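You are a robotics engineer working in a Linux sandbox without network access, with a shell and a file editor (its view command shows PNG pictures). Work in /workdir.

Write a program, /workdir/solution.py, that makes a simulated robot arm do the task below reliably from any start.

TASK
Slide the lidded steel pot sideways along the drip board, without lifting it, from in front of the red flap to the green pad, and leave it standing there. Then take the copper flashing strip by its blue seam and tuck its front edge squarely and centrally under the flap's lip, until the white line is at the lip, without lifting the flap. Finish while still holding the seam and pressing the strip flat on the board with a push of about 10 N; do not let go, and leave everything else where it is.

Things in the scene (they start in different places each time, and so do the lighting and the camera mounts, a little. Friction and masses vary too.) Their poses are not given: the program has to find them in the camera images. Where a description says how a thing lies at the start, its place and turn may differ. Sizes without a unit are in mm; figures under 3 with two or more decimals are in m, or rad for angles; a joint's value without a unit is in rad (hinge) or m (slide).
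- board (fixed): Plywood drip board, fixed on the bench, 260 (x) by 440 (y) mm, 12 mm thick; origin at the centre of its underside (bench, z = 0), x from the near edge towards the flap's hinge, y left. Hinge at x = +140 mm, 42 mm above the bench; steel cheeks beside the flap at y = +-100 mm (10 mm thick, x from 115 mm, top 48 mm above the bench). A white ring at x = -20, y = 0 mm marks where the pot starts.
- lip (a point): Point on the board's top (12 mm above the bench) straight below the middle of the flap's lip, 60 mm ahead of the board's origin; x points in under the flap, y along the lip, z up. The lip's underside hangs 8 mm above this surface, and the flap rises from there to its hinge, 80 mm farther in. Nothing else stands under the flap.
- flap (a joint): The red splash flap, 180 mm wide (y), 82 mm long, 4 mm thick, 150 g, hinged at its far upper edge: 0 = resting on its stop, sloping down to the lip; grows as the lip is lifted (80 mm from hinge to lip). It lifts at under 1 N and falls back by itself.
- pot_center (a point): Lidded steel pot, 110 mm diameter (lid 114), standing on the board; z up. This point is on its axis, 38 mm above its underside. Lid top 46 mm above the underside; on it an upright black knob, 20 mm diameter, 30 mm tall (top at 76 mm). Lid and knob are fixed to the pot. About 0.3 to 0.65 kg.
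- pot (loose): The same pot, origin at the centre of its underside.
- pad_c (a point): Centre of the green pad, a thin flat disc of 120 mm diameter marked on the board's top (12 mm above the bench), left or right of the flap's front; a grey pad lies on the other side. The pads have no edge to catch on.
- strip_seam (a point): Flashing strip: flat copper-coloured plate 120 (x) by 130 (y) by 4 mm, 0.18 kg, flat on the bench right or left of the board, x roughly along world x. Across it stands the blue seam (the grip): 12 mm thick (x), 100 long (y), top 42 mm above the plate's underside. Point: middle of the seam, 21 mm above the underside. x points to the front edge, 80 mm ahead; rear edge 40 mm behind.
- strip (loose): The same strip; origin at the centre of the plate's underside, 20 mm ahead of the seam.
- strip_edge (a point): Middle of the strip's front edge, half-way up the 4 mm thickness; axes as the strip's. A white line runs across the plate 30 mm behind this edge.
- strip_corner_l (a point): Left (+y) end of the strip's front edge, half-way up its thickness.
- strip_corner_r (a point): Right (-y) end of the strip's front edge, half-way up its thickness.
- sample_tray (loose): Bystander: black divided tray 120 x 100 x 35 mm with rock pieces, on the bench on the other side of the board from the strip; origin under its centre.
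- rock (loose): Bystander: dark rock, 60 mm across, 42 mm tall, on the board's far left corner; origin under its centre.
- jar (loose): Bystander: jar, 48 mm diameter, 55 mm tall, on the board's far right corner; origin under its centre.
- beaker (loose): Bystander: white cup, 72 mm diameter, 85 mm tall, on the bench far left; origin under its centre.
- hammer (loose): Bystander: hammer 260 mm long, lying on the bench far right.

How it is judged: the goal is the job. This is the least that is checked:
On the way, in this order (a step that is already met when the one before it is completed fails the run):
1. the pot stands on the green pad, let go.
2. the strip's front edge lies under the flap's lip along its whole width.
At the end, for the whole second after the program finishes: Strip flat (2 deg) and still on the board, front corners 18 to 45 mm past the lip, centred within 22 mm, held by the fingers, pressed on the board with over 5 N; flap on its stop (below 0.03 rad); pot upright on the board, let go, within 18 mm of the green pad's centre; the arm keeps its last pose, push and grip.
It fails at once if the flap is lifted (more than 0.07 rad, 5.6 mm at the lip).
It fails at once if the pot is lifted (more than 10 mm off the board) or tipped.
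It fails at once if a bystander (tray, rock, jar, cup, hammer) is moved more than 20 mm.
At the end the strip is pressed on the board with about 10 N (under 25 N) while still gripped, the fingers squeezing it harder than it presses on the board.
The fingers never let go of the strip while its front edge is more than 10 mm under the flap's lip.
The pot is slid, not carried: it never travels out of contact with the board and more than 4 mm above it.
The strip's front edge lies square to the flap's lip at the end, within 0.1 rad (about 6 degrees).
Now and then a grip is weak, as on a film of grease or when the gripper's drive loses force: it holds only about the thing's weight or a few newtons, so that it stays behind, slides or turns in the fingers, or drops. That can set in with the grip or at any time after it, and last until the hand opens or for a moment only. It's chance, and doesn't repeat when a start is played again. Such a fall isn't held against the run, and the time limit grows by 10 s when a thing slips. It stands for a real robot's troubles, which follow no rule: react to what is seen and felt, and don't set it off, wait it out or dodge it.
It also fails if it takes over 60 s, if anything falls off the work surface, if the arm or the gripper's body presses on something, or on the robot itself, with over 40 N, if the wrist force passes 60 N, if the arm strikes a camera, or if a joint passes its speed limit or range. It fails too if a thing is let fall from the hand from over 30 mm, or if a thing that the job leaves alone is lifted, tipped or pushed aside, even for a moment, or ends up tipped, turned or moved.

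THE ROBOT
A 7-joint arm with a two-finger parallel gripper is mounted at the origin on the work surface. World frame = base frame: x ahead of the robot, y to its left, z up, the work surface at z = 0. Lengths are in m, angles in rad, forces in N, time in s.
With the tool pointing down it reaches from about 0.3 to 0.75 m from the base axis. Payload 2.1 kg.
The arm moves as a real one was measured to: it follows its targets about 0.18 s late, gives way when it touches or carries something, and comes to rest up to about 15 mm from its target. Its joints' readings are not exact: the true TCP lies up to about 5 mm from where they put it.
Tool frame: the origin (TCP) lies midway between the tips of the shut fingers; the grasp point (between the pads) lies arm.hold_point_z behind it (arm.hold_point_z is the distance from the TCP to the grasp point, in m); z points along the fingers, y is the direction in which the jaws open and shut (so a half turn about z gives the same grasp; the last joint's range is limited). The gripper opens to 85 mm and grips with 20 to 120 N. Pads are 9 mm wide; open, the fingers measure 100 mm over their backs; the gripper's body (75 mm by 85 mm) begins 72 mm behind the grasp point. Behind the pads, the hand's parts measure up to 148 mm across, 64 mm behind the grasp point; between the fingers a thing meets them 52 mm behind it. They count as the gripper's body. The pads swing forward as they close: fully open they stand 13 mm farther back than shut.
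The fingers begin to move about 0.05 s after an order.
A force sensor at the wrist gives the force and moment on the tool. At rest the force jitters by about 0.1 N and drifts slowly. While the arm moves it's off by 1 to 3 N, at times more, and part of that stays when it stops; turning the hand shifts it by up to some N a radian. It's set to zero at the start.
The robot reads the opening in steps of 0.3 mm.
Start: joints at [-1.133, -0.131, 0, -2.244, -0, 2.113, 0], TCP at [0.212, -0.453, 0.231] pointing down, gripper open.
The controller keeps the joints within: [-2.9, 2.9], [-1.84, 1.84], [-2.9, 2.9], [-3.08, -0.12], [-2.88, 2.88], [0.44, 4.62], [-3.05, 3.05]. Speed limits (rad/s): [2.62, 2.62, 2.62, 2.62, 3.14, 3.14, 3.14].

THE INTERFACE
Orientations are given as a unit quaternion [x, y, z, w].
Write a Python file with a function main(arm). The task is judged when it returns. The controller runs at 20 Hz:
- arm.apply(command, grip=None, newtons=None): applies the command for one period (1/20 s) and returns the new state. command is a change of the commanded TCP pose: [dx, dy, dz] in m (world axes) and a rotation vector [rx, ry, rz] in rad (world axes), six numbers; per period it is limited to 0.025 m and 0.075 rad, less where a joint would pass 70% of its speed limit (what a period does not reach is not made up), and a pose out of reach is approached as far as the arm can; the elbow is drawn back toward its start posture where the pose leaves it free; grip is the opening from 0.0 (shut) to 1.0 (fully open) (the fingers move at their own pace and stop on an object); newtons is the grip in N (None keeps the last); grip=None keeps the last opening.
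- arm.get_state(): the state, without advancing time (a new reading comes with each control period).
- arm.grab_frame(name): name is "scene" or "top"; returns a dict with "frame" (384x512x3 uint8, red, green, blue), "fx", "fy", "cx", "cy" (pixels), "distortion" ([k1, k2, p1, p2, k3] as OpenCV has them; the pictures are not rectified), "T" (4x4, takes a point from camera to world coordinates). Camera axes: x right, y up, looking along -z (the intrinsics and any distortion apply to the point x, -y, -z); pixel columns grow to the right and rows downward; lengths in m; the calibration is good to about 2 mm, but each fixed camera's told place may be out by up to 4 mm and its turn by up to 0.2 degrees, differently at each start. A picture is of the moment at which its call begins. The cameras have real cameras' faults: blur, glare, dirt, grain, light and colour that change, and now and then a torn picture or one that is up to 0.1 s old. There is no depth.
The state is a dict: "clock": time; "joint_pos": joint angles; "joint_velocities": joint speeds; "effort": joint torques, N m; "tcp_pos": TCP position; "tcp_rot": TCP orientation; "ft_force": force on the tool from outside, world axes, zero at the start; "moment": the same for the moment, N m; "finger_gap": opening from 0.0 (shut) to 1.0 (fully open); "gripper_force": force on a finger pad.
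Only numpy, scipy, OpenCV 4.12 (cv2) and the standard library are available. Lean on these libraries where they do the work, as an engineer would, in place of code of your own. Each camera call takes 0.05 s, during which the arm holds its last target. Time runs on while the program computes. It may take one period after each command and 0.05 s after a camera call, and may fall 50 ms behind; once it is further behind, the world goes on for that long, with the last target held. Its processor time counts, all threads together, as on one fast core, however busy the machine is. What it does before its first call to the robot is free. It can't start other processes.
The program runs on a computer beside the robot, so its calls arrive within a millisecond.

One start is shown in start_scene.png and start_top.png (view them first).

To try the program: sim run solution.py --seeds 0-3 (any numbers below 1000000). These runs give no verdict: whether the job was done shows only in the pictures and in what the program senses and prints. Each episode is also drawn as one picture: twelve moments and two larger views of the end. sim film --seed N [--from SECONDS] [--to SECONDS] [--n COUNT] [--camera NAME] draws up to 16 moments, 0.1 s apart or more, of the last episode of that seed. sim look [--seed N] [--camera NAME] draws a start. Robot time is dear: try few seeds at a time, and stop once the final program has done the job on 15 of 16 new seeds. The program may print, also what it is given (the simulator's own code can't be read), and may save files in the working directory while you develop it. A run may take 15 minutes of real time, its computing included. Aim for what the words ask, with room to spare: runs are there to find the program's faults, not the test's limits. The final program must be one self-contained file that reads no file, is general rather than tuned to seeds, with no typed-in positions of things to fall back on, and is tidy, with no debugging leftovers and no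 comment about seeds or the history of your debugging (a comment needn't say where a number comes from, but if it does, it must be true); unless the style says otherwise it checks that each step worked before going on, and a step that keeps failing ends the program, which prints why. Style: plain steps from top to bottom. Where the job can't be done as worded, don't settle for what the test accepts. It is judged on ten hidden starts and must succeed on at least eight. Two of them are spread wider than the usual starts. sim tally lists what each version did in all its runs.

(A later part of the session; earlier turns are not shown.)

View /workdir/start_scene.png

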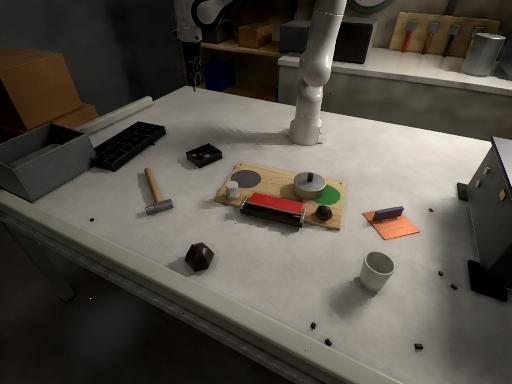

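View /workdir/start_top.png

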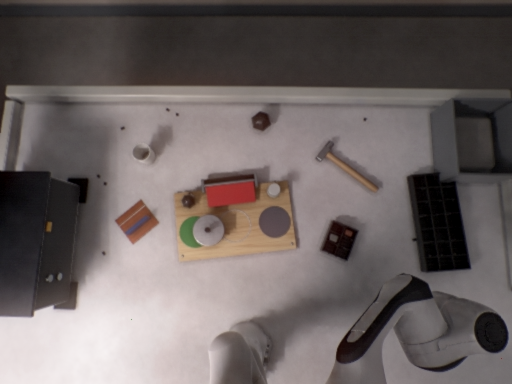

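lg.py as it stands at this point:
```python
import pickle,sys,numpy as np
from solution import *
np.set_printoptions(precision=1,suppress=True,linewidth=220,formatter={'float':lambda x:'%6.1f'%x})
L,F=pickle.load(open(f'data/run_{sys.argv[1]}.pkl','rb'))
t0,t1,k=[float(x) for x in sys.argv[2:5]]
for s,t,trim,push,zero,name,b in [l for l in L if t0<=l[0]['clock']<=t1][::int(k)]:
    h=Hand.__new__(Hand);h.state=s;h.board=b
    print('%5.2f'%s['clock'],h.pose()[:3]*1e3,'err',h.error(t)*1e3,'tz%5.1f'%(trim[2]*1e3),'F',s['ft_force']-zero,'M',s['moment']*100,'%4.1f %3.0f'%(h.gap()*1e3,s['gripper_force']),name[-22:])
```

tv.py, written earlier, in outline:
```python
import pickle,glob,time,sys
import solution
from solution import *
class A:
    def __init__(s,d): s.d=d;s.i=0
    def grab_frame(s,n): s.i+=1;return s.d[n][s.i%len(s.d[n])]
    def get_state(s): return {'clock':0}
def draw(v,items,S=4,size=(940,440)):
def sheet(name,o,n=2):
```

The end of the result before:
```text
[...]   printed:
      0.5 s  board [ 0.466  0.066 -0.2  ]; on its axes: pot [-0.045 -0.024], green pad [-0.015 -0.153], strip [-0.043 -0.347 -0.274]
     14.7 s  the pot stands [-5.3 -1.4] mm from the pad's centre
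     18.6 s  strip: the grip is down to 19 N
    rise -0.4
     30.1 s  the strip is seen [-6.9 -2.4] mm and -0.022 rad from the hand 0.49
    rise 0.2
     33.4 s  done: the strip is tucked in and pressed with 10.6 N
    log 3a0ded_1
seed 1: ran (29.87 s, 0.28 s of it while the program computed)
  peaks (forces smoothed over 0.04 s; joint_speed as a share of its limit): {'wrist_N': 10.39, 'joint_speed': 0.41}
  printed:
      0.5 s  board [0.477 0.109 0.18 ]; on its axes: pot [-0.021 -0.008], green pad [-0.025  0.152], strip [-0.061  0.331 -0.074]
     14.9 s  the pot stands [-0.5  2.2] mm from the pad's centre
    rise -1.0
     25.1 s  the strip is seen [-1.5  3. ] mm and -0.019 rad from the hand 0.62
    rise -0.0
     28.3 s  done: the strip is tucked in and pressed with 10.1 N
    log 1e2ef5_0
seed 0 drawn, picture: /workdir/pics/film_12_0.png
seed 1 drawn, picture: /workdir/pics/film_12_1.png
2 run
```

```bash
cd /workdir; python3 lg.py 3a0ded_1 0 34 5 | cut -c1-190
```

```bash
cd /workdir; cat > ev.py <<'E'
from tv import *
def V(fr):
    class B:
        it=iter(fr)
        def grab_frame(s,n): return next(s.it)[2]
    return View(B(),'')
SEAM=polyline([(.006,-.05),(.006,.05),(-.006,.05),(-.006,-.05)],.054)
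o=[]
for r in sys.argv[1:]:
    L,F=pickle.load(open(f'data/run_{r}.pkl','rb'))
    b,bs,pot,pad,st=survey(V(F[0:3]),V(F[3:6]))
    sc=[F[i:i+3] for i in range(0,len(F),3) if F[i][0]=='scene']
    v=V(sc[-2]);t=sc[-2][0][1];l=[l for l in L if l[0]['clock']<=t][-1];h=Hand.__new__(Hand);h.state=l[0];h.board=l[-1];p=h.pose()
    f=v.search(STRIP_FRONT,[*to_world(bs,p[:2]),bs[2]],.012,.03)[0]
    h.state=L[-1][0];print(r,'final hand',h.pose().round(4),'pred seam',(to_local(bs,f[:2])+h.pose()[:2]-p[:2]).round(4))
    o+=[draw(v,[(STRIP_FRONT,f),(FLAP,bs)],6,(640,440)),draw(V(sc[-1]),[(FLAP,bs),(np.vstack([SEAM,STRIP_FRONT[(STRIP_FRONT[:,0]<.04)]])[::2],[*to_world(bs,(.01,0)),bs[2]])],6,(640,440)),draw(V(F[-3:]),[(FLAP,b),(circle(pad,.012,.06),b)],5,(640,440))]
sheet('ev',o,3)
E
python3 ev.py 3a0ded_1 1e2ef5_0
```

View /workdir/pics/ev.png

View /workdir/pics/film_12_1.png

```text
 0.57 [-145.5 -559.1  232.1] err [   0.3    0.7   -0.1    1.4    0.7   -0.8] tz  0.0 F [  -0.0   -0.0   -0.1] M [   0.5   -0.6    0.1] 84.9   0 slide_pot/move
 0.82 [-143.8 -557.2  231.6] err [   7.7   22.3   -4.0    0.5   -0.5  -29.2] tz -0.3 F [  -1.0   -0.8    0.6] M [  -7.7    4.9   -0.1] 84.9   0 slide_pot/move
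 1.07 [-133.8 -519.2  221.2] err [  11.9   40.4   -3.9  -17.3  -14.0  -54.3] tz  0.4 F [  -0.2   -0.3   -0.3] M [ -10.7    0.1    0.2] 84.9   0 slide_pot/move
 1.32 [-121.3 -448.5  216.3] err [  16.6   49.9  -13.7   -1.0   -1.8  -74.4] tz  1.3 F [  -0.7   -0.0    0.2] M [  -3.3   -1.9    0.2] 84.9   0 slide_pot/move
 1.57 [-110.8 -364.6  196.6] err [  25.9   59.2  -11.2   -3.5   -0.9  -81.9] tz -2.3 F [  -0.9   -0.3   -0.2] M [  -6.7    3.6   -0.1] 84.9   0 slide_pot/move
 1.82 [ -89.4 -266.7  177.9] err [  22.2   58.1  -10.0   -3.0   -5.5  -85.9] tz  0.9 F [   1.1    0.2   -0.2] M [  -1.1  -10.2   -0.3] 84.9   0 slide_pot/move
 2.08 [ -78.3 -180.6  166.9] err [  26.7   55.8  -14.4   12.6    5.4  -70.4] tz  0.1 F [   0.8   -0.3   -0.3] M [   0.7   -5.6   -0.4] 84.9   0 slide_pot/move
 2.33 [ -68.9 -109.0  148.3] err [  26.9   46.0   -7.1   27.7    8.5  -51.8] tz -2.6 F [   0.5    1.0   -0.1] M [   1.9    0.1   -0.4] 84.9   0 slide_pot/move
 2.58 [ -50.9  -47.8  139.9] err [   9.1   19.3   -4.4  -15.4    6.3  -18.4] tz -0.8 F [   1.2    0.1    0.3] M [   2.8  -12.4   -0.5] 84.9   0 slide_pot/move
 2.83 [ -46.0  -29.8  133.3] err [   1.8    5.3   -4.8   -4.0   -6.8   -0.7] tz -0.5 F [   1.1   -0.2   -0.2] M [  -3.7   -9.5    0.3] 84.9   0 slide_pot/move
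 3.08 [ -42.2  -24.6  126.4] err [  -3.0    0.9  -29.0    0.1    8.6    2.0] tz -2.9 F [   1.4    0.3    1.7] M [  -0.3   -9.0    0.9] 84.9   0 slide_pot/move
 3.33 [ -46.5  -28.4   83.5] err [   2.0    3.8  -13.6    2.6   -4.6    1.3] tz -9.0 F [   1.5   -1.7   -1.0] M [  -8.6   -4.6   -0.4] 84.9   0 slide_pot/move
 3.58 [ -47.8  -21.6   62.0] err [   1.9   -3.1    5.0  -15.5  -10.3    1.8] tz  1.0 F [   0.9   -0.6   -0.6] M [  -5.4   -9.1   -0.5] 84.9   0 slide_pot/settle
 3.83 [ -41.5  -23.1   70.1] err [  -3.9   -0.4   -3.1    0.4   10.9    0.3] tz  5.6 F [   1.3   -0.7    0.5] M [  -4.8   -8.8    0.0] 84.9   0 slide_pot/settle
 4.08 [ -43.9  -24.0   69.9] err [  -1.4    0.0   -2.9    0.3    2.8    0.9] tz  2.6 F [   1.1   -0.5    0.1] M [  -3.5   -5.3    0.2] 84.9   0 slide_pot/settle
 4.33 [ -45.3  -24.7   68.4] err [   0.1    0.4   -1.4    1.6   -1.1    0.4] tz  0.0 F [   1.0   -0.5   -0.2] M [  -3.2   -6.6    0.7] 84.9   0 slide_pot/settle
 4.58 [ -46.0  -24.4   67.5] err [   0.8   -0.0   -0.5    0.5   -3.6    0.2] tz -0.9 F [   1.1   -0.4   -0.5] M [  -3.2   -9.0    0.1] 64.2   0 slide_pot/set_fingers
 4.83 [ -45.3  -24.8   67.8] err [   0.2    0.5   -0.8    1.0   -1.7    0.4] tz -1.5 F [   3.6   -0.3    0.4] M [  -4.0  -49.9   -0.7] 27.0   0 slide_pot/set_fingers
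 5.08 [ -44.3  -24.5   68.0] err [  -0.9    0.4   -1.0    0.4    1.8    0.4] tz -2.7 F [   1.8   -1.2    0.5] M [ -21.1  -32.0    0.0] 20.9   0 slide_pot/set_fingers
 5.33 [ -46.5  -23.6   65.9] err [   1.1   -1.0    1.1   -0.7   -3.6   -0.6] tz -2.9 F [   1.0   -0.4   -0.4] M [  -3.7   -6.6   -0.5] 50.0   0 slide_pot/set_fingers
 5.58 [ -45.7  -24.9   66.0] err [   0.5    0.5    1.0    0.1   -2.4   25.5] tz -1.7 F [   1.0   -0.7   -0.1] M [  -5.9   -7.9   -0.1] 50.0   0 slide_pot/move
 5.83 [ -46.1  -22.6   66.2] err [   0.5   -1.8    0.8    4.3   -0.6  125.2] tz -0.7 F [   1.1   -0.6    0.1] M [  -1.4   -7.1   -0.6] 50.0   0 slide_pot/move
 6.08 [ -45.2  -25.0   66.4] err [   0.1    0.8    0.6    2.4   -0.5  182.6] tz  0.1 F [   0.7    0.2    0.1] M [  -1.5   -5.5    0.2] 50.0   0 slide_pot/move
 6.33 [ -45.4  -24.3   66.6] err [   0.1   -0.0    0.4    0.7   -0.4  227.3] tz  0.6 F [  -0.5   -0.5    0.8] M [  -0.2   -3.6    0.3] 50.0   0 slide_pot/move
 6.58 [ -45.7  -22.8   66.7] err [   0.1   -1.6    0.3   -0.7   -0.3  230.1] tz  1.0 F [  -1.1   -0.0   -0.1] M [   3.9    1.1    1.0] 50.0   0 slide_pot/move
 6.83 [ -44.5  -26.2   66.8] err [  -0.4    2.0    0.2    0.1    0.2  195.5] tz  1.3 F [  -0.4   -0.6    0.0] M [  -1.3    3.3    1.2] 50.0   0 slide_pot/move
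 7.08 [ -45.9  -21.9   66.9] err [   0.1   -2.5    0.1   -0.4    0.2  122.7] tz  1.4 F [  -1.5    0.2    0.3] M [   6.2    7.1    1.2] 50.0   0 slide_pot/move
 7.33 [ -44.4  -26.5   66.9] err [  -0.5    2.4    0.1   -0.3    0.3   37.2] tz  1.5 F [  -1.2   -0.7   -0.1] M [  -3.6    8.4    0.8] 50.0   0 slide_pot/settle
 7.58 [ -45.6  -22.6   66.9] err [   0.0   -1.7    0.1   -0.3    0.4    5.8] tz  1.6 F [  -1.4    0.0   -0.2] M [   2.9    8.5    1.6] 50.0   0 slide_pot/settle
 7.83 [ -44.9  -24.8   67.0] err [  -0.3    0.6    0.0    0.1    0.5    2.4] tz  1.7 F [  -1.5   -0.3   -0.2] M [   0.5    8.4    0.6] 50.0   0 slide_pot/settle
 8.07 [ -44.6  -24.2   67.2] err [  -0.7    0.1   -0.2   -0.3    2.0   -3.3] tz  1.7 F [   1.2    1.3    1.2] M [  36.2   -8.6    0.5] 21.8   1 _pot/grasp/set_fingers
 8.32 [ -44.6  -23.1   67.5] err [  -0.9   -1.0   -0.5   -0.2    3.2   -6.3] tz  0.1 F [  -0.1    0.4   -0.5] M [  28.0   13.9    1.4] 18.3  30 slide_pot/press
 8.57 [ -44.3  -24.2   67.4] err [  -1.0    0.1   -0.4   -0.5    3.1   -3.5] tz -2.7 F [   0.2    0.4    0.5] M [  20.1    5.8    1.9] 18.3  30 slide_pot/press
 8.82 [ -44.3  -24.2   67.4] err [  -1.0    0.1   -0.4   -0.7    3.0   -3.4] tz -4.6 F [   0.2    0.2    1.6] M [  12.5    4.3    1.4] 18.3  30 slide_pot/press
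 9.07 [ -44.3  -24.2   67.4] err [  -0.9   -1.0   -0.4   -0.9    2.9   -3.3] tz -5.3 F [   0.3    0.2    2.2] M [  13.9    2.2    1.9] 18.3  30 slide_pot/move
 9.32 [ -43.9  -25.6   67.4] err [  -0.7  -11.8   -0.4   -1.3    2.8    0.4] tz -5.1 F [  -0.1    2.4    3.6] M [  63.7   17.0    1.4] 18.3  31 slide_pot/move
 9.57 [ -39.2  -41.2   67.4] err [  -1.6  -18.9   -0.4    0.2    2.9    9.8] tz -3.4 F [   0.1    2.6    4.2] M [  77.2   15.8    1.0] 18.3  31 slide_pot/move
 9.82 [ -32.1  -70.0   67.3] err [  -2.0  -18.8   -0.3    0.4    2.6    3.9] tz -0.9 F [   0.5    2.2    5.3] M [  71.0    9.0    1.8] 18.3  31 slide_pot/move
10.07 [ -28.2  -97.3   67.4] err [   0.5  -20.8   -0.4    1.1   -0.7    1.6] tz  1.1 F [   0.2    2.8    3.6] M [  69.0    1.9    1.0] 18.3  31 slide_pot/move
10.32 [ -25.1 -126.2   67.4] err [   3.8  -15.3   -0.4    0.2   -0.8    1.6] tz  2.5 F [   0.6    1.3    3.8] M [  53.8    2.4    1.7] 18.3  31 slide_pot/move
10.57 [ -23.7 -144.8   67.5] err [   6.4   -9.0   -0.5    0.0   -0.3   -0.0] tz  1.0 F [  -0.4    0.1   -0.7] M [  15.7   14.2    2.2] 18.3  30 slide_pot/move
10.82 [ -18.0 -151.7   67.5] err [   2.3   -2.3   -0.5    1.5    0.5   -1.8] tz -1.3 F [  -1.3    0.2    1.9] M [  30.7   45.3    0.7] 18.3  30 slide_pot/settle
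11.07 [ -15.6 -153.4   67.5] err [   0.2   -0.1   -0.5    2.1   -0.0   -1.5] tz -0.1 F [  -0.1    1.2    0.9] M [  44.3    6.7    0.6] 18.3  30 look_again/let_go/wait
11.32 [ -15.8 -154.1   67.2] err [   0.5    0.6    0.3    2.1   -0.8   -0.9] tz -0.1 F [  -0.4   -0.2   -0.0] M [   2.1   10.8    1.8] 24.1   0 ain/let_go/set_fingers
11.57 [ -15.3 -156.0   67.3] err [   0.4    2.5    0.2    2.4   -0.5   -0.1] tz  0.4 F [  -0.1   -0.5    0.3] M [  -1.0    9.9    1.5] 61.3   0 ain/let_go/set_fingers
11.82 [ -15.0 -153.2   67.4] err [  -0.4   -0.2    0.0    2.9   -0.1   -6.9] tz  0.5 F [   0.1   -0.2    0.3] M [   2.4    8.4    1.4] 84.9   0 ain/let_go/set_fingers
12.07 [ -15.2 -155.7   67.5] err [   0.3    2.3   11.1    2.7   -1.4   -0.9] tz  0.8 F [  -0.1   -0.5   -0.2] M [  -1.5   10.4    1.2] 84.9   0 look_again/move
12.32 [ -12.4 -153.1   81.5] err [  -3.0    0.3   30.2    0.1  -10.3   -6.4] tz  7.8 F [   0.1    0.2   -1.1] M [   2.2    7.6    2.0] 84.9   0 look_again/move
12.57 [ -11.7 -153.7  128.0] err [  -3.5    1.0    6.2   -3.1    5.5   -2.1] tz 10.7 F [   0.1    0.3    1.2] M [  -1.5    8.8    0.8] 84.9   0 look_again/move
12.82 [ -16.7 -153.7  137.9] err [  -3.5   -8.6   -1.9   -3.8    2.1  -47.0] tz -1.3 F [   0.1    0.1    0.6] M [   3.5    6.2    1.5] 84.9   0 look_again/move
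13.07 [ -22.1 -171.7  130.5] err [ -13.5  -24.9    9.4   -8.0  -13.7 -126.0] tz -0.2 F [   1.3    0.9   -0.2] M [   7.8    2.0    1.2] 84.9   0 look_again/move
13.32 [ -28.6 -221.0  142.3] err [ -27.0  -30.0    3.6   -1.6    8.1 -188.1] tz  4.0 F [   2.1   -0.8    0.5] M [  -0.5   -0.3    1.2] 84.9   0 look_again/move
13.57 [ -59.8 -277.4  148.7] err [ -20.6  -43.0    4.5   -1.0    2.5 -227.0] tz  2.8 F [   0.6    0.7   -0.5] M [   6.0    5.9    0.8] 84.9   0 look_again/move
13.82 [ -82.1 -341.7  153.4] err [ -20.7  -45.2    7.0    3.5   10.9 -224.5] tz  3.6 F [   0.3   -0.2   -0.8] M [   1.7    0.1   -0.1] 84.9   0 look_again/move
14.07 [-101.7 -405.1  167.8] err [ -16.8  -35.9   -1.7    7.6   11.8 -181.4] tz  2.3 F [   2.2    0.4    2.2] M [  -4.1    0.7   -0.2] 84.9   0 look_again/move
14.32 [-114.5 -451.1  164.6] err [ -11.3  -21.7    4.8    3.1   -4.0 -110.3] tz -2.0 F [   2.5   -0.2   -0.3] M [  -4.4   -4.7   -0.4] 84.9   0 look_again/move
14.81 [-121.8 -481.3  171.8] err [   1.1    3.8   -2.4    6.5  -10.0  -14.8] tz  1.1 F [   2.8   -0.4    0.3] M [  -4.5   -6.5    0.4] 84.9   0 grip_strip/move
15.06 [-115.9 -468.5  168.1] err [  13.0   14.6   -5.5   -4.0  -11.4  -59.2] tz -1.3 F [   2.1   -0.8    0.9] M [  -9.0   -4.6   -0.1] 84.9   0 grip_strip/move
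15.31 [ -97.0 -438.9  158.4] err [  22.2   26.3   -7.1   -2.3   -6.8  -62.8] tz -1.8 F [   1.4   -1.2   -0.3] M [ -12.3   -2.7    0.7] 84.9   0 grip_strip/move
15.56 [ -70.5 -391.0  147.5] err [  18.8   19.9   -6.9   -1.1   -3.0  -63.5] tz -1.0 F [   3.4   -1.2    0.0] M [  -2.3  -12.0   -0.5] 84.9   0 grip_strip/move
15.81 [ -54.3 -361.7  141.2] err [  13.2   12.1   -6.1    4.2    1.0  -28.4] tz -1.8 F [   3.0   -0.5    0.6] M [  -5.5   -7.9    0.3] 84.9   0 grip_strip/move
16.06 [ -46.8 -349.0  132.7] err [   3.9    1.7   -9.4   -0.3   -1.3   -4.1] tz -2.5 F [   3.5   -0.8    0.3] M [  -3.8   -9.9   -0.3] 84.9   0 grip_strip/move
16.31 [ -42.6 -349.8  116.2] err [  -0.1    3.3  -33.1    2.9    5.2    0.3] tz -5.4 F [   3.2   -1.8    1.7] M [ -10.0   -7.5    0.3] 84.9   0 grip_strip/move
16.56 [ -45.2 -345.0   63.2] err [   1.4   -1.9  -25.9   -6.4    0.2    2.1] tz -8.8 F [   2.3   -1.1   -0.6] M [  -6.9   -5.6   -0.3] 84.9   0 grip_strip/move
16.81 [ -43.8 -343.7   24.7] err [  -0.2   -2.9  -11.9   -9.1    3.0    5.4] tz -1.0 F [   3.2   -0.7   -0.3] M [  -9.2   -8.5    0.1] 84.9   0 grip_strip/move
17.06 [ -43.8 -345.7   17.0] err [   0.3   -0.9   -5.0   -2.1    2.5    2.1] tz  1.9 F [   3.1   -1.2    0.4] M [  -8.5   -7.5    0.3] 84.9   0 grip_strip/settle
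17.31 [ -43.7 -345.6   14.6] err [   0.1   -1.1   -2.6   -0.7    2.3    1.2] tz -0.7 F [   2.8   -1.0    0.2] M [  -8.1   -8.5    0.0] 84.9   0 grip_strip/settle
17.56 [ -44.7 -345.6   11.0] err [   1.1   -1.3    1.0   -1.9    0.1    1.5] tz -1.0 F [   2.8   -1.0   -0.3] M [  -9.2   -7.6   -0.6] 84.9   0 grip_strip/settle
17.81 [ -42.7 -346.8   12.2] err [  -0.7    0.3   -0.2    1.2    2.6    0.2] tz -0.3 F [   0.2   -0.0    0.2] M [  -7.2   -7.8    1.3] 84.9   0 trip/grasp/set_fingers
18.06 [ -42.5 -346.7   12.3] err [  -0.8    0.3   -0.3    1.5    2.5   -0.2] tz -0.5 F [   0.3    0.1   -0.0] M [  -7.6   -7.9    0.3] 49.4   0 trip/grasp/set_fingers
18.31 [ -42.5 -347.2   12.3] err [  -0.7    0.7   -0.3    1.9    2.6    0.6] tz -0.8 F [  -1.1    0.8    3.0] M [  12.1   30.1    1.4] 11.9   3 trip/grasp/set_fingers
18.56 [ -42.1 -347.1   12.6] err [  -1.2    0.8    2.0    2.5    3.1   -0.1] tz -1.5 F [   0.3    0.1    1.8] M [  -7.5  -20.7    1.3]  9.6  71 carry_strip/move
18.81 [ -42.7 -346.8   12.4] err [  -0.7    0.3    5.2    1.0    0.9   -0.3] tz  0.3 F [   0.6    0.1    0.1] M [ -15.6  -24.0    0.1] 11.9   5 put_strip_down/wait
19.06 [ -42.9 -347.0   14.7] err [  -0.4    0.5    2.9   -0.6   -1.9    0.2] tz  1.1 F [  -0.6    0.0    0.5] M [  -6.5   -8.2    1.4] 11.9   4 put_strip_down/press
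19.31 [ -42.8 -347.1   14.9] err [  -0.5    0.6    2.6   -0.2   -1.6    0.1] tz -3.0 F [  -0.2   -0.1    0.0] M [ -14.7  -17.9    0.8] 11.9   4 put_strip_down/press
19.56 [ -42.9 -347.0   14.7] err [  -0.3    0.5    2.8   -0.4   -2.0    0.1] tz -7.3 F [   0.1   -0.2    0.5] M [ -17.9  -26.1    1.0] 11.9   5 put_strip_down/press
19.81 [ -43.0 -346.9   13.5] err [  -0.3    0.4    4.1   -0.6   -2.2   -0.1] tz-10.6 F [  -0.1   -0.0    1.1] M [ -14.3  -21.5    0.3] 11.9   6 put_strip_down/press
20.06 [ -43.0 -346.9    9.9] err [  -0.3    0.4    7.6   -0.3   -1.4    0.0] tz-13.8 F [  -0.0   -0.0    0.8] M [ -15.8  -23.7    0.7] 11.9   5 put_strip_down/press
20.31 [ -43.0 -346.8    6.4] err [  -0.3    0.3   11.1    0.1   -0.5    0.1] tz-17.0 F [  -0.1    0.1    0.9] M [ -18.1  -25.4   -0.0] 11.9   5 put_strip_down/press
20.56 [ -42.7 -347.0    6.1] err [  -0.6    0.5   11.5    0.8    0.3    0.0] tz-16.5 F [  -1.1    0.7    5.0] M [   7.3    7.0    0.8] 11.9   4 put_strip_down/press
20.81 [ -42.7 -347.0    6.1] err [  -0.6    0.5   11.5    0.8    0.3    0.0] tz-11.5 F [  -1.3    0.7    5.0] M [   8.8    9.7    0.5] 11.9   5 let_go/wait
21.06 [ -43.1 -346.9    5.9] err [  -0.2    0.3    0.2    0.5   -0.2    0.2] tz  1.0 F [  -0.3   -0.1    0.6] M [  -7.8   -7.0    0.3] 32.8   0 let_go/set_fingers
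21.31 [ -43.5 -346.5    5.6] err [   0.1   -0.1    1.0   -0.0   -0.8   -0.2] tz  1.4 F [  -0.3    0.0    0.5] M [  -7.7   -9.0    0.5] 42.1   0 grip_strip/move
21.56 [ -43.3 -346.7    6.0] err [  -0.1    0.2    6.0    0.5   -0.2    0.0] tz  3.0 F [  -0.4    0.2    0.2] M [  -7.4   -8.2    1.5] 42.1   0 grip_strip/settle
21.81 [ -42.5 -347.3   11.6] err [  -0.7    0.8    0.4    2.0    1.0    0.0] tz  6.0 F [  -0.1    0.3    0.5] M [  -6.3   -8.9    0.5] 42.1   0 grip_strip/settle
22.06 [ -43.1 -347.0   13.2] err [  -0.2    0.4   -1.2    1.2   -0.3   -0.1] tz  4.7 F [  -0.2    0.0    0.7] M [  -8.0   -8.9    0.1] 42.1   0 grip_strip/settle
22.31 [ -44.4 -346.4   12.4] err [   1.0   -0.4   -0.4   -0.2   -2.2   -0.1] tz  3.9 F [  -0.0    0.0   -0.3] M [  -7.0   -8.5    0.4] 28.8   0 trip/grasp/set_fingers
22.56 [ -44.0 -346.5   13.1] err [   0.6   -0.2   -1.1    0.8   -0.8   -0.2] tz  3.1 F [   0.1   -0.0   -0.5] M [ -11.5  -20.8    0.3]  9.6  69 trip/grasp/set_fingers
22.81 [ -44.0 -346.5   13.2] err [   0.6   -0.2   12.3    0.9   -0.8   -0.2] tz  2.5 F [   0.0   -0.1   -1.3] M [  -9.3  -13.6    0.8]  9.6  69 carry_strip/move
23.06 [ -45.1 -346.4   24.8] err [   1.6   -0.6   14.2   -1.5   -5.8   -0.1] tz  9.8 F [  -0.7   -0.3   -1.9] M [  -5.8   -5.3    0.4]  9.6  69 carry_strip/move
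23.31 [ -41.6 -348.3   47.5] err [ -10.5    3.8   -8.5    8.2    5.2  104.2] tz  7.9 F [   0.3   -0.1   -0.1] M [ -10.0  -14.3    0.1]  9.6  69 carry_strip/move
23.56 [ -61.5 -342.0   34.8] err [  -4.0   -3.9    4.2   -8.3  -16.8   89.9] tz  2.2 F [   0.2    1.1   -2.5] M [   1.7   -1.1    0.8]  9.6  69 carry_strip/move
23.81 [ -62.8 -349.0   36.8] err [  -1.7    2.8   13.4    1.3    2.4   17.7] tz  8.5 F [  -0.0    0.1   -2.5] M [  -9.3   -1.5    0.7]  9.6  69 carry_strip/move
24.06 [ -64.5 -348.2   60.3] err [  -0.2    1.7   24.1   -0.2   -0.1    8.6] tz 12.2 F [  -0.6    0.7   -3.1] M [  -4.7   -4.6    0.6]  9.6  69 carry_strip/move
24.31 [ -66.7 -346.9   97.4] err [   1.7   -0.1   14.7    4.6    5.0    2.5] tz 12.2 F [  -0.0    0.0   -1.2] M [  -4.3   -4.4   -0.9]  9.6  69 carry_strip/move
24.56 [ -67.4 -345.8  114.7] err [   3.4    4.8    0.3    4.1    3.7    0.8] tz  6.5 F [  -0.3    0.2   -1.2] M [  -6.1   -4.8    1.2]  9.6  69 carry_strip/move
24.81 [ -63.8 -333.9  113.9] err [   4.8   29.8    1.1   -0.2   -1.4  -20.8] tz  4.3 F [  -1.8   -0.5   -1.6] M [ -19.3    1.7    0.4]  9.6  69 carry_strip/move
25.06 [ -57.2 -281.2  110.9] err [   0.3   40.6    4.1  -10.7   -6.9  -11.5] tz  6.3 F [   0.8   -0.2   -2.6] M [ -12.5  -11.9    0.3]  9.6  69 carry_strip/move
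25.31 [ -65.6 -214.5  117.2] err [  10.4   47.9   -2.2    2.0    0.1   -7.5] tz  8.7 F [  -0.9   -0.0   -1.1] M [  -5.1    0.4    0.4]  9.6  69 carry_strip/move
25.56 [ -68.1 -143.5  117.4] err [  13.4   50.7   -2.4    3.5    4.1   -1.9] tz  4.9 F [   0.5    0.2   -2.1] M [  -7.1   -9.3   -0.3]  9.6  69 carry_strip/move
25.81 [ -73.1  -74.7  115.1] err [  16.3   39.2   -0.1   10.6    0.1   -3.2] tz  4.1 F [  -1.1    0.9   -2.1] M [   5.1    1.1   -0.0]  9.6  69 carry_strip/move
26.06 [ -64.4  -27.2  117.9] err [   4.3   24.1   -2.9   -0.4    7.0    3.9] tz  2.0 F [  -0.5    0.2   -0.9] M [  -2.4  -11.1   -0.5]  9.6  69 carry_strip/move
26.31 [ -67.6   -1.2  111.1] err [   2.8    0.6    3.9  -13.7   -9.9    6.7] tz  2.0 F [  -0.2    1.1   -2.6] M [   3.6   -7.1   -1.1]  9.6  69 carry_strip/wait
26.56 [ -63.6   -2.5  113.3] err [  -0.8    2.7   -9.7   -3.2   -0.7    4.1] tz  5.3 F [  -0.1    0.3   -1.5] M [  -7.8  -10.1    0.2]  9.6  69 carry_strip/move
26.81 [ -61.4    0.9  101.4] err [  -3.7   -0.2  -30.2    0.6    8.0    1.7] tz -1.2 F [  -0.7    0.4   -0.5] M [  -1.5   -8.5    0.8]  9.6  69 carry_strip/move
27.06 [ -67.9   -0.4   55.5] err [   2.9   -0.2   -1.5   -3.8  -11.0    1.3] tz -3.9 F [  -0.6    0.2   -3.2] M [  -5.1   -2.3    0.8]  9.6  69 carry_strip/move
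27.31 [ -63.0   -1.1   50.1] err [   8.1   -0.5   -7.1   -3.6   -3.0    0.8] tz  8.0 F [  -0.2    0.3   -2.5] M [  -7.2   -3.7    0.1]  9.6  69 carry_strip/move
27.56 [ -52.7   -0.2   49.3] err [   7.6   -1.4  -17.3    8.8   13.7   -1.6] tz  2.3 F [  -0.6    1.0   -0.8] M [   0.9   -3.5    0.0]  9.6  69 carry_strip/move
27.81 [ -46.6   -2.5   24.8] err [   2.1    2.2    7.2   -5.6   -9.7   10.9] tz -0.8 F [  -4.6   -0.3    9.6] M [ -42.6   24.8   -4.4]  9.6  72 carry_strip/settle
28.06 [ -40.4    6.7   30.5] err [  -5.9   -5.7    1.5   -4.9    5.9   -8.5] tz  5.0 F [  -0.0    0.9   -1.2] M [   5.1   -8.2    0.7]  9.6  69 carry_strip/settle
28.31 [ -41.6   -1.2   30.5] err [  -3.1    1.9    1.5    0.6   -4.2    5.1] tz  6.5 F [  -0.4    0.1   -1.8] M [  -8.4   -8.9    1.1]  9.6  69 carry_strip/settle
28.56 [ -44.6    1.1   31.1] err [  -0.6   -1.0    0.9    2.8   -3.9   -3.9] tz  8.4 F [  -0.6    0.2   -2.1] M [  -0.6   -6.4   -0.2]  9.6  69 carry_strip/settle
28.81 [ -45.3   -0.6   31.7] err [   0.4    0.6    0.3    4.8   -3.0   -2.3] tz  4.1 F [   0.2    0.6    0.2] M [  -0.6   -6.7    0.3]  9.6  69 tuck_strip/press
29.06 [ -44.9   -2.9   30.7] err [   0.4    2.8    1.3    4.6    1.9    2.5] tz  0.0 F [   0.3    0.4    0.6] M [  -7.5   -6.2   -0.3]  9.6  69 tuck_strip/press
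29.31 [ -46.8    1.3   30.1] err [   1.5   -1.7    1.9    4.4    2.2   -7.5] tz -4.0 F [  -0.4    1.0    0.5] M [   2.3   -4.7    0.9]  9.6  69 tuck_strip/press
29.56 [ -45.0   -3.9   26.6] err [   0.8    3.8    5.4    2.9    1.2    8.8] tz -7.9 F [   0.2    0.2   -0.0] M [ -10.6   -6.9    0.1]  9.6  69 tuck_strip/press
29.81 [ -45.6    2.0   24.7] err [   0.2   -2.1    7.3    0.3    6.6   -2.3] tz-10.7 F [   0.2    0.7    3.3] M [ -12.2   -7.9   -0.2]  9.6  70 tuck_strip/press
30.21 [ -45.0    0.5   24.7] err [   0.4    1.8    7.3   -0.4    6.3    5.2] tz-10.0 F [  -0.1    0.5    6.1] M [  -2.1   -0.0    1.0]  9.6  70 tuck_strip/move
30.46 [ -44.9    0.8   24.8] err [   3.1    1.0    7.2    0.2    6.5    4.3] tz -7.9 F [   0.2   -0.1    2.2] M [ -14.3  -11.3   -1.4]  9.6  69 tuck_strip/move
30.71 [ -41.8    2.7   24.9] err [   7.6   -1.9    7.1    0.7    3.2    3.0] tz-10.0 F [  -1.0    0.8    2.2] M [   4.1   -4.2    0.9]  9.6  69 tuck_strip/move
30.96 [ -29.5    2.6   24.8] err [   7.2   -1.7    7.2   -0.4    3.9    3.9] tz-11.1 F [  -1.0    0.6    4.3] M [   1.3   -5.6    0.5]  9.6  70 tuck_strip/move
31.21 [ -18.4    2.3   25.0] err [   9.5   -1.8    7.0   -0.2    1.1    1.6] tz-11.4 F [  -0.6    0.7    3.7] M [   1.4   -7.2   -0.2]  9.6  70 tuck_strip/move
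31.46 [  -5.0    2.8   25.1] err [   8.4   -2.2    6.9   -0.5    1.3    1.0] tz-12.0 F [  -1.1    1.1    4.4] M [   1.9   -6.9    0.9]  9.6  70 tuck_strip/move
31.71 [   6.9    2.4   25.2] err [   5.7   -1.2    6.8   -0.1    0.3    0.5] tz-11.6 F [  -1.0    0.9    4.1] M [   2.5   -9.7    1.3]  9.6  70 tuck_strip/move
31.96 [  13.9    2.5   25.2] err [   2.8   -0.7    6.8    0.3   -0.1   -0.2] tz-11.3 F [  -0.8    0.9    4.1] M [   3.0  -10.3    1.0]  9.6  70 tuck_strip/move
32.21 [  16.8    2.5   25.2] err [   0.1   -0.2    6.8    0.5   -0.0   -0.5] tz-12.1 F [  -0.7    0.8    4.4] M [   3.1   -9.3    0.6]  9.6  70 tuck_strip/press
32.46 [  16.6    2.5   25.0] err [   0.2   -0.2    7.0    0.4   -0.6   -0.4] tz-17.0 F [  -1.4    0.8    6.7] M [  -1.3  -11.2    1.4]  9.6  70 tuck_strip/press
32.71 [  16.6    2.5   24.9] err [   0.3   -0.2    7.1    0.3   -0.8   -0.4] tz-20.0 F [  -2.1    0.8    8.9] M [  -1.9    8.2    2.0]  9.6  71 tuck_strip/press
32.96 [  16.6    2.5   24.9] err [   0.3   -0.2    7.1    0.1   -0.8   -0.3] tz-21.1 F [  -2.4    0.8    9.8] M [  -1.7   17.5    2.4]  9.6  71 tuck_strip/press
33.21 [  16.6    2.5   24.9] err [   0.3   -0.2    7.1    0.0   -0.9   -0.3] tz-21.5 F [  -2.6    0.9   10.5] M [   0.2   24.3    2.4]  9.6  71 tuck_strip/wait
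```

```text
3a0ded_1 final hand [ 0.0166  0.0025  0.0249 -1.5706] pred seam [ 0.0096 -0.0003]
1e2ef5_0 final hand [ 0.0112 -0.0028  0.0237  1.5741] pred seam [0.0097 0.0002]
```

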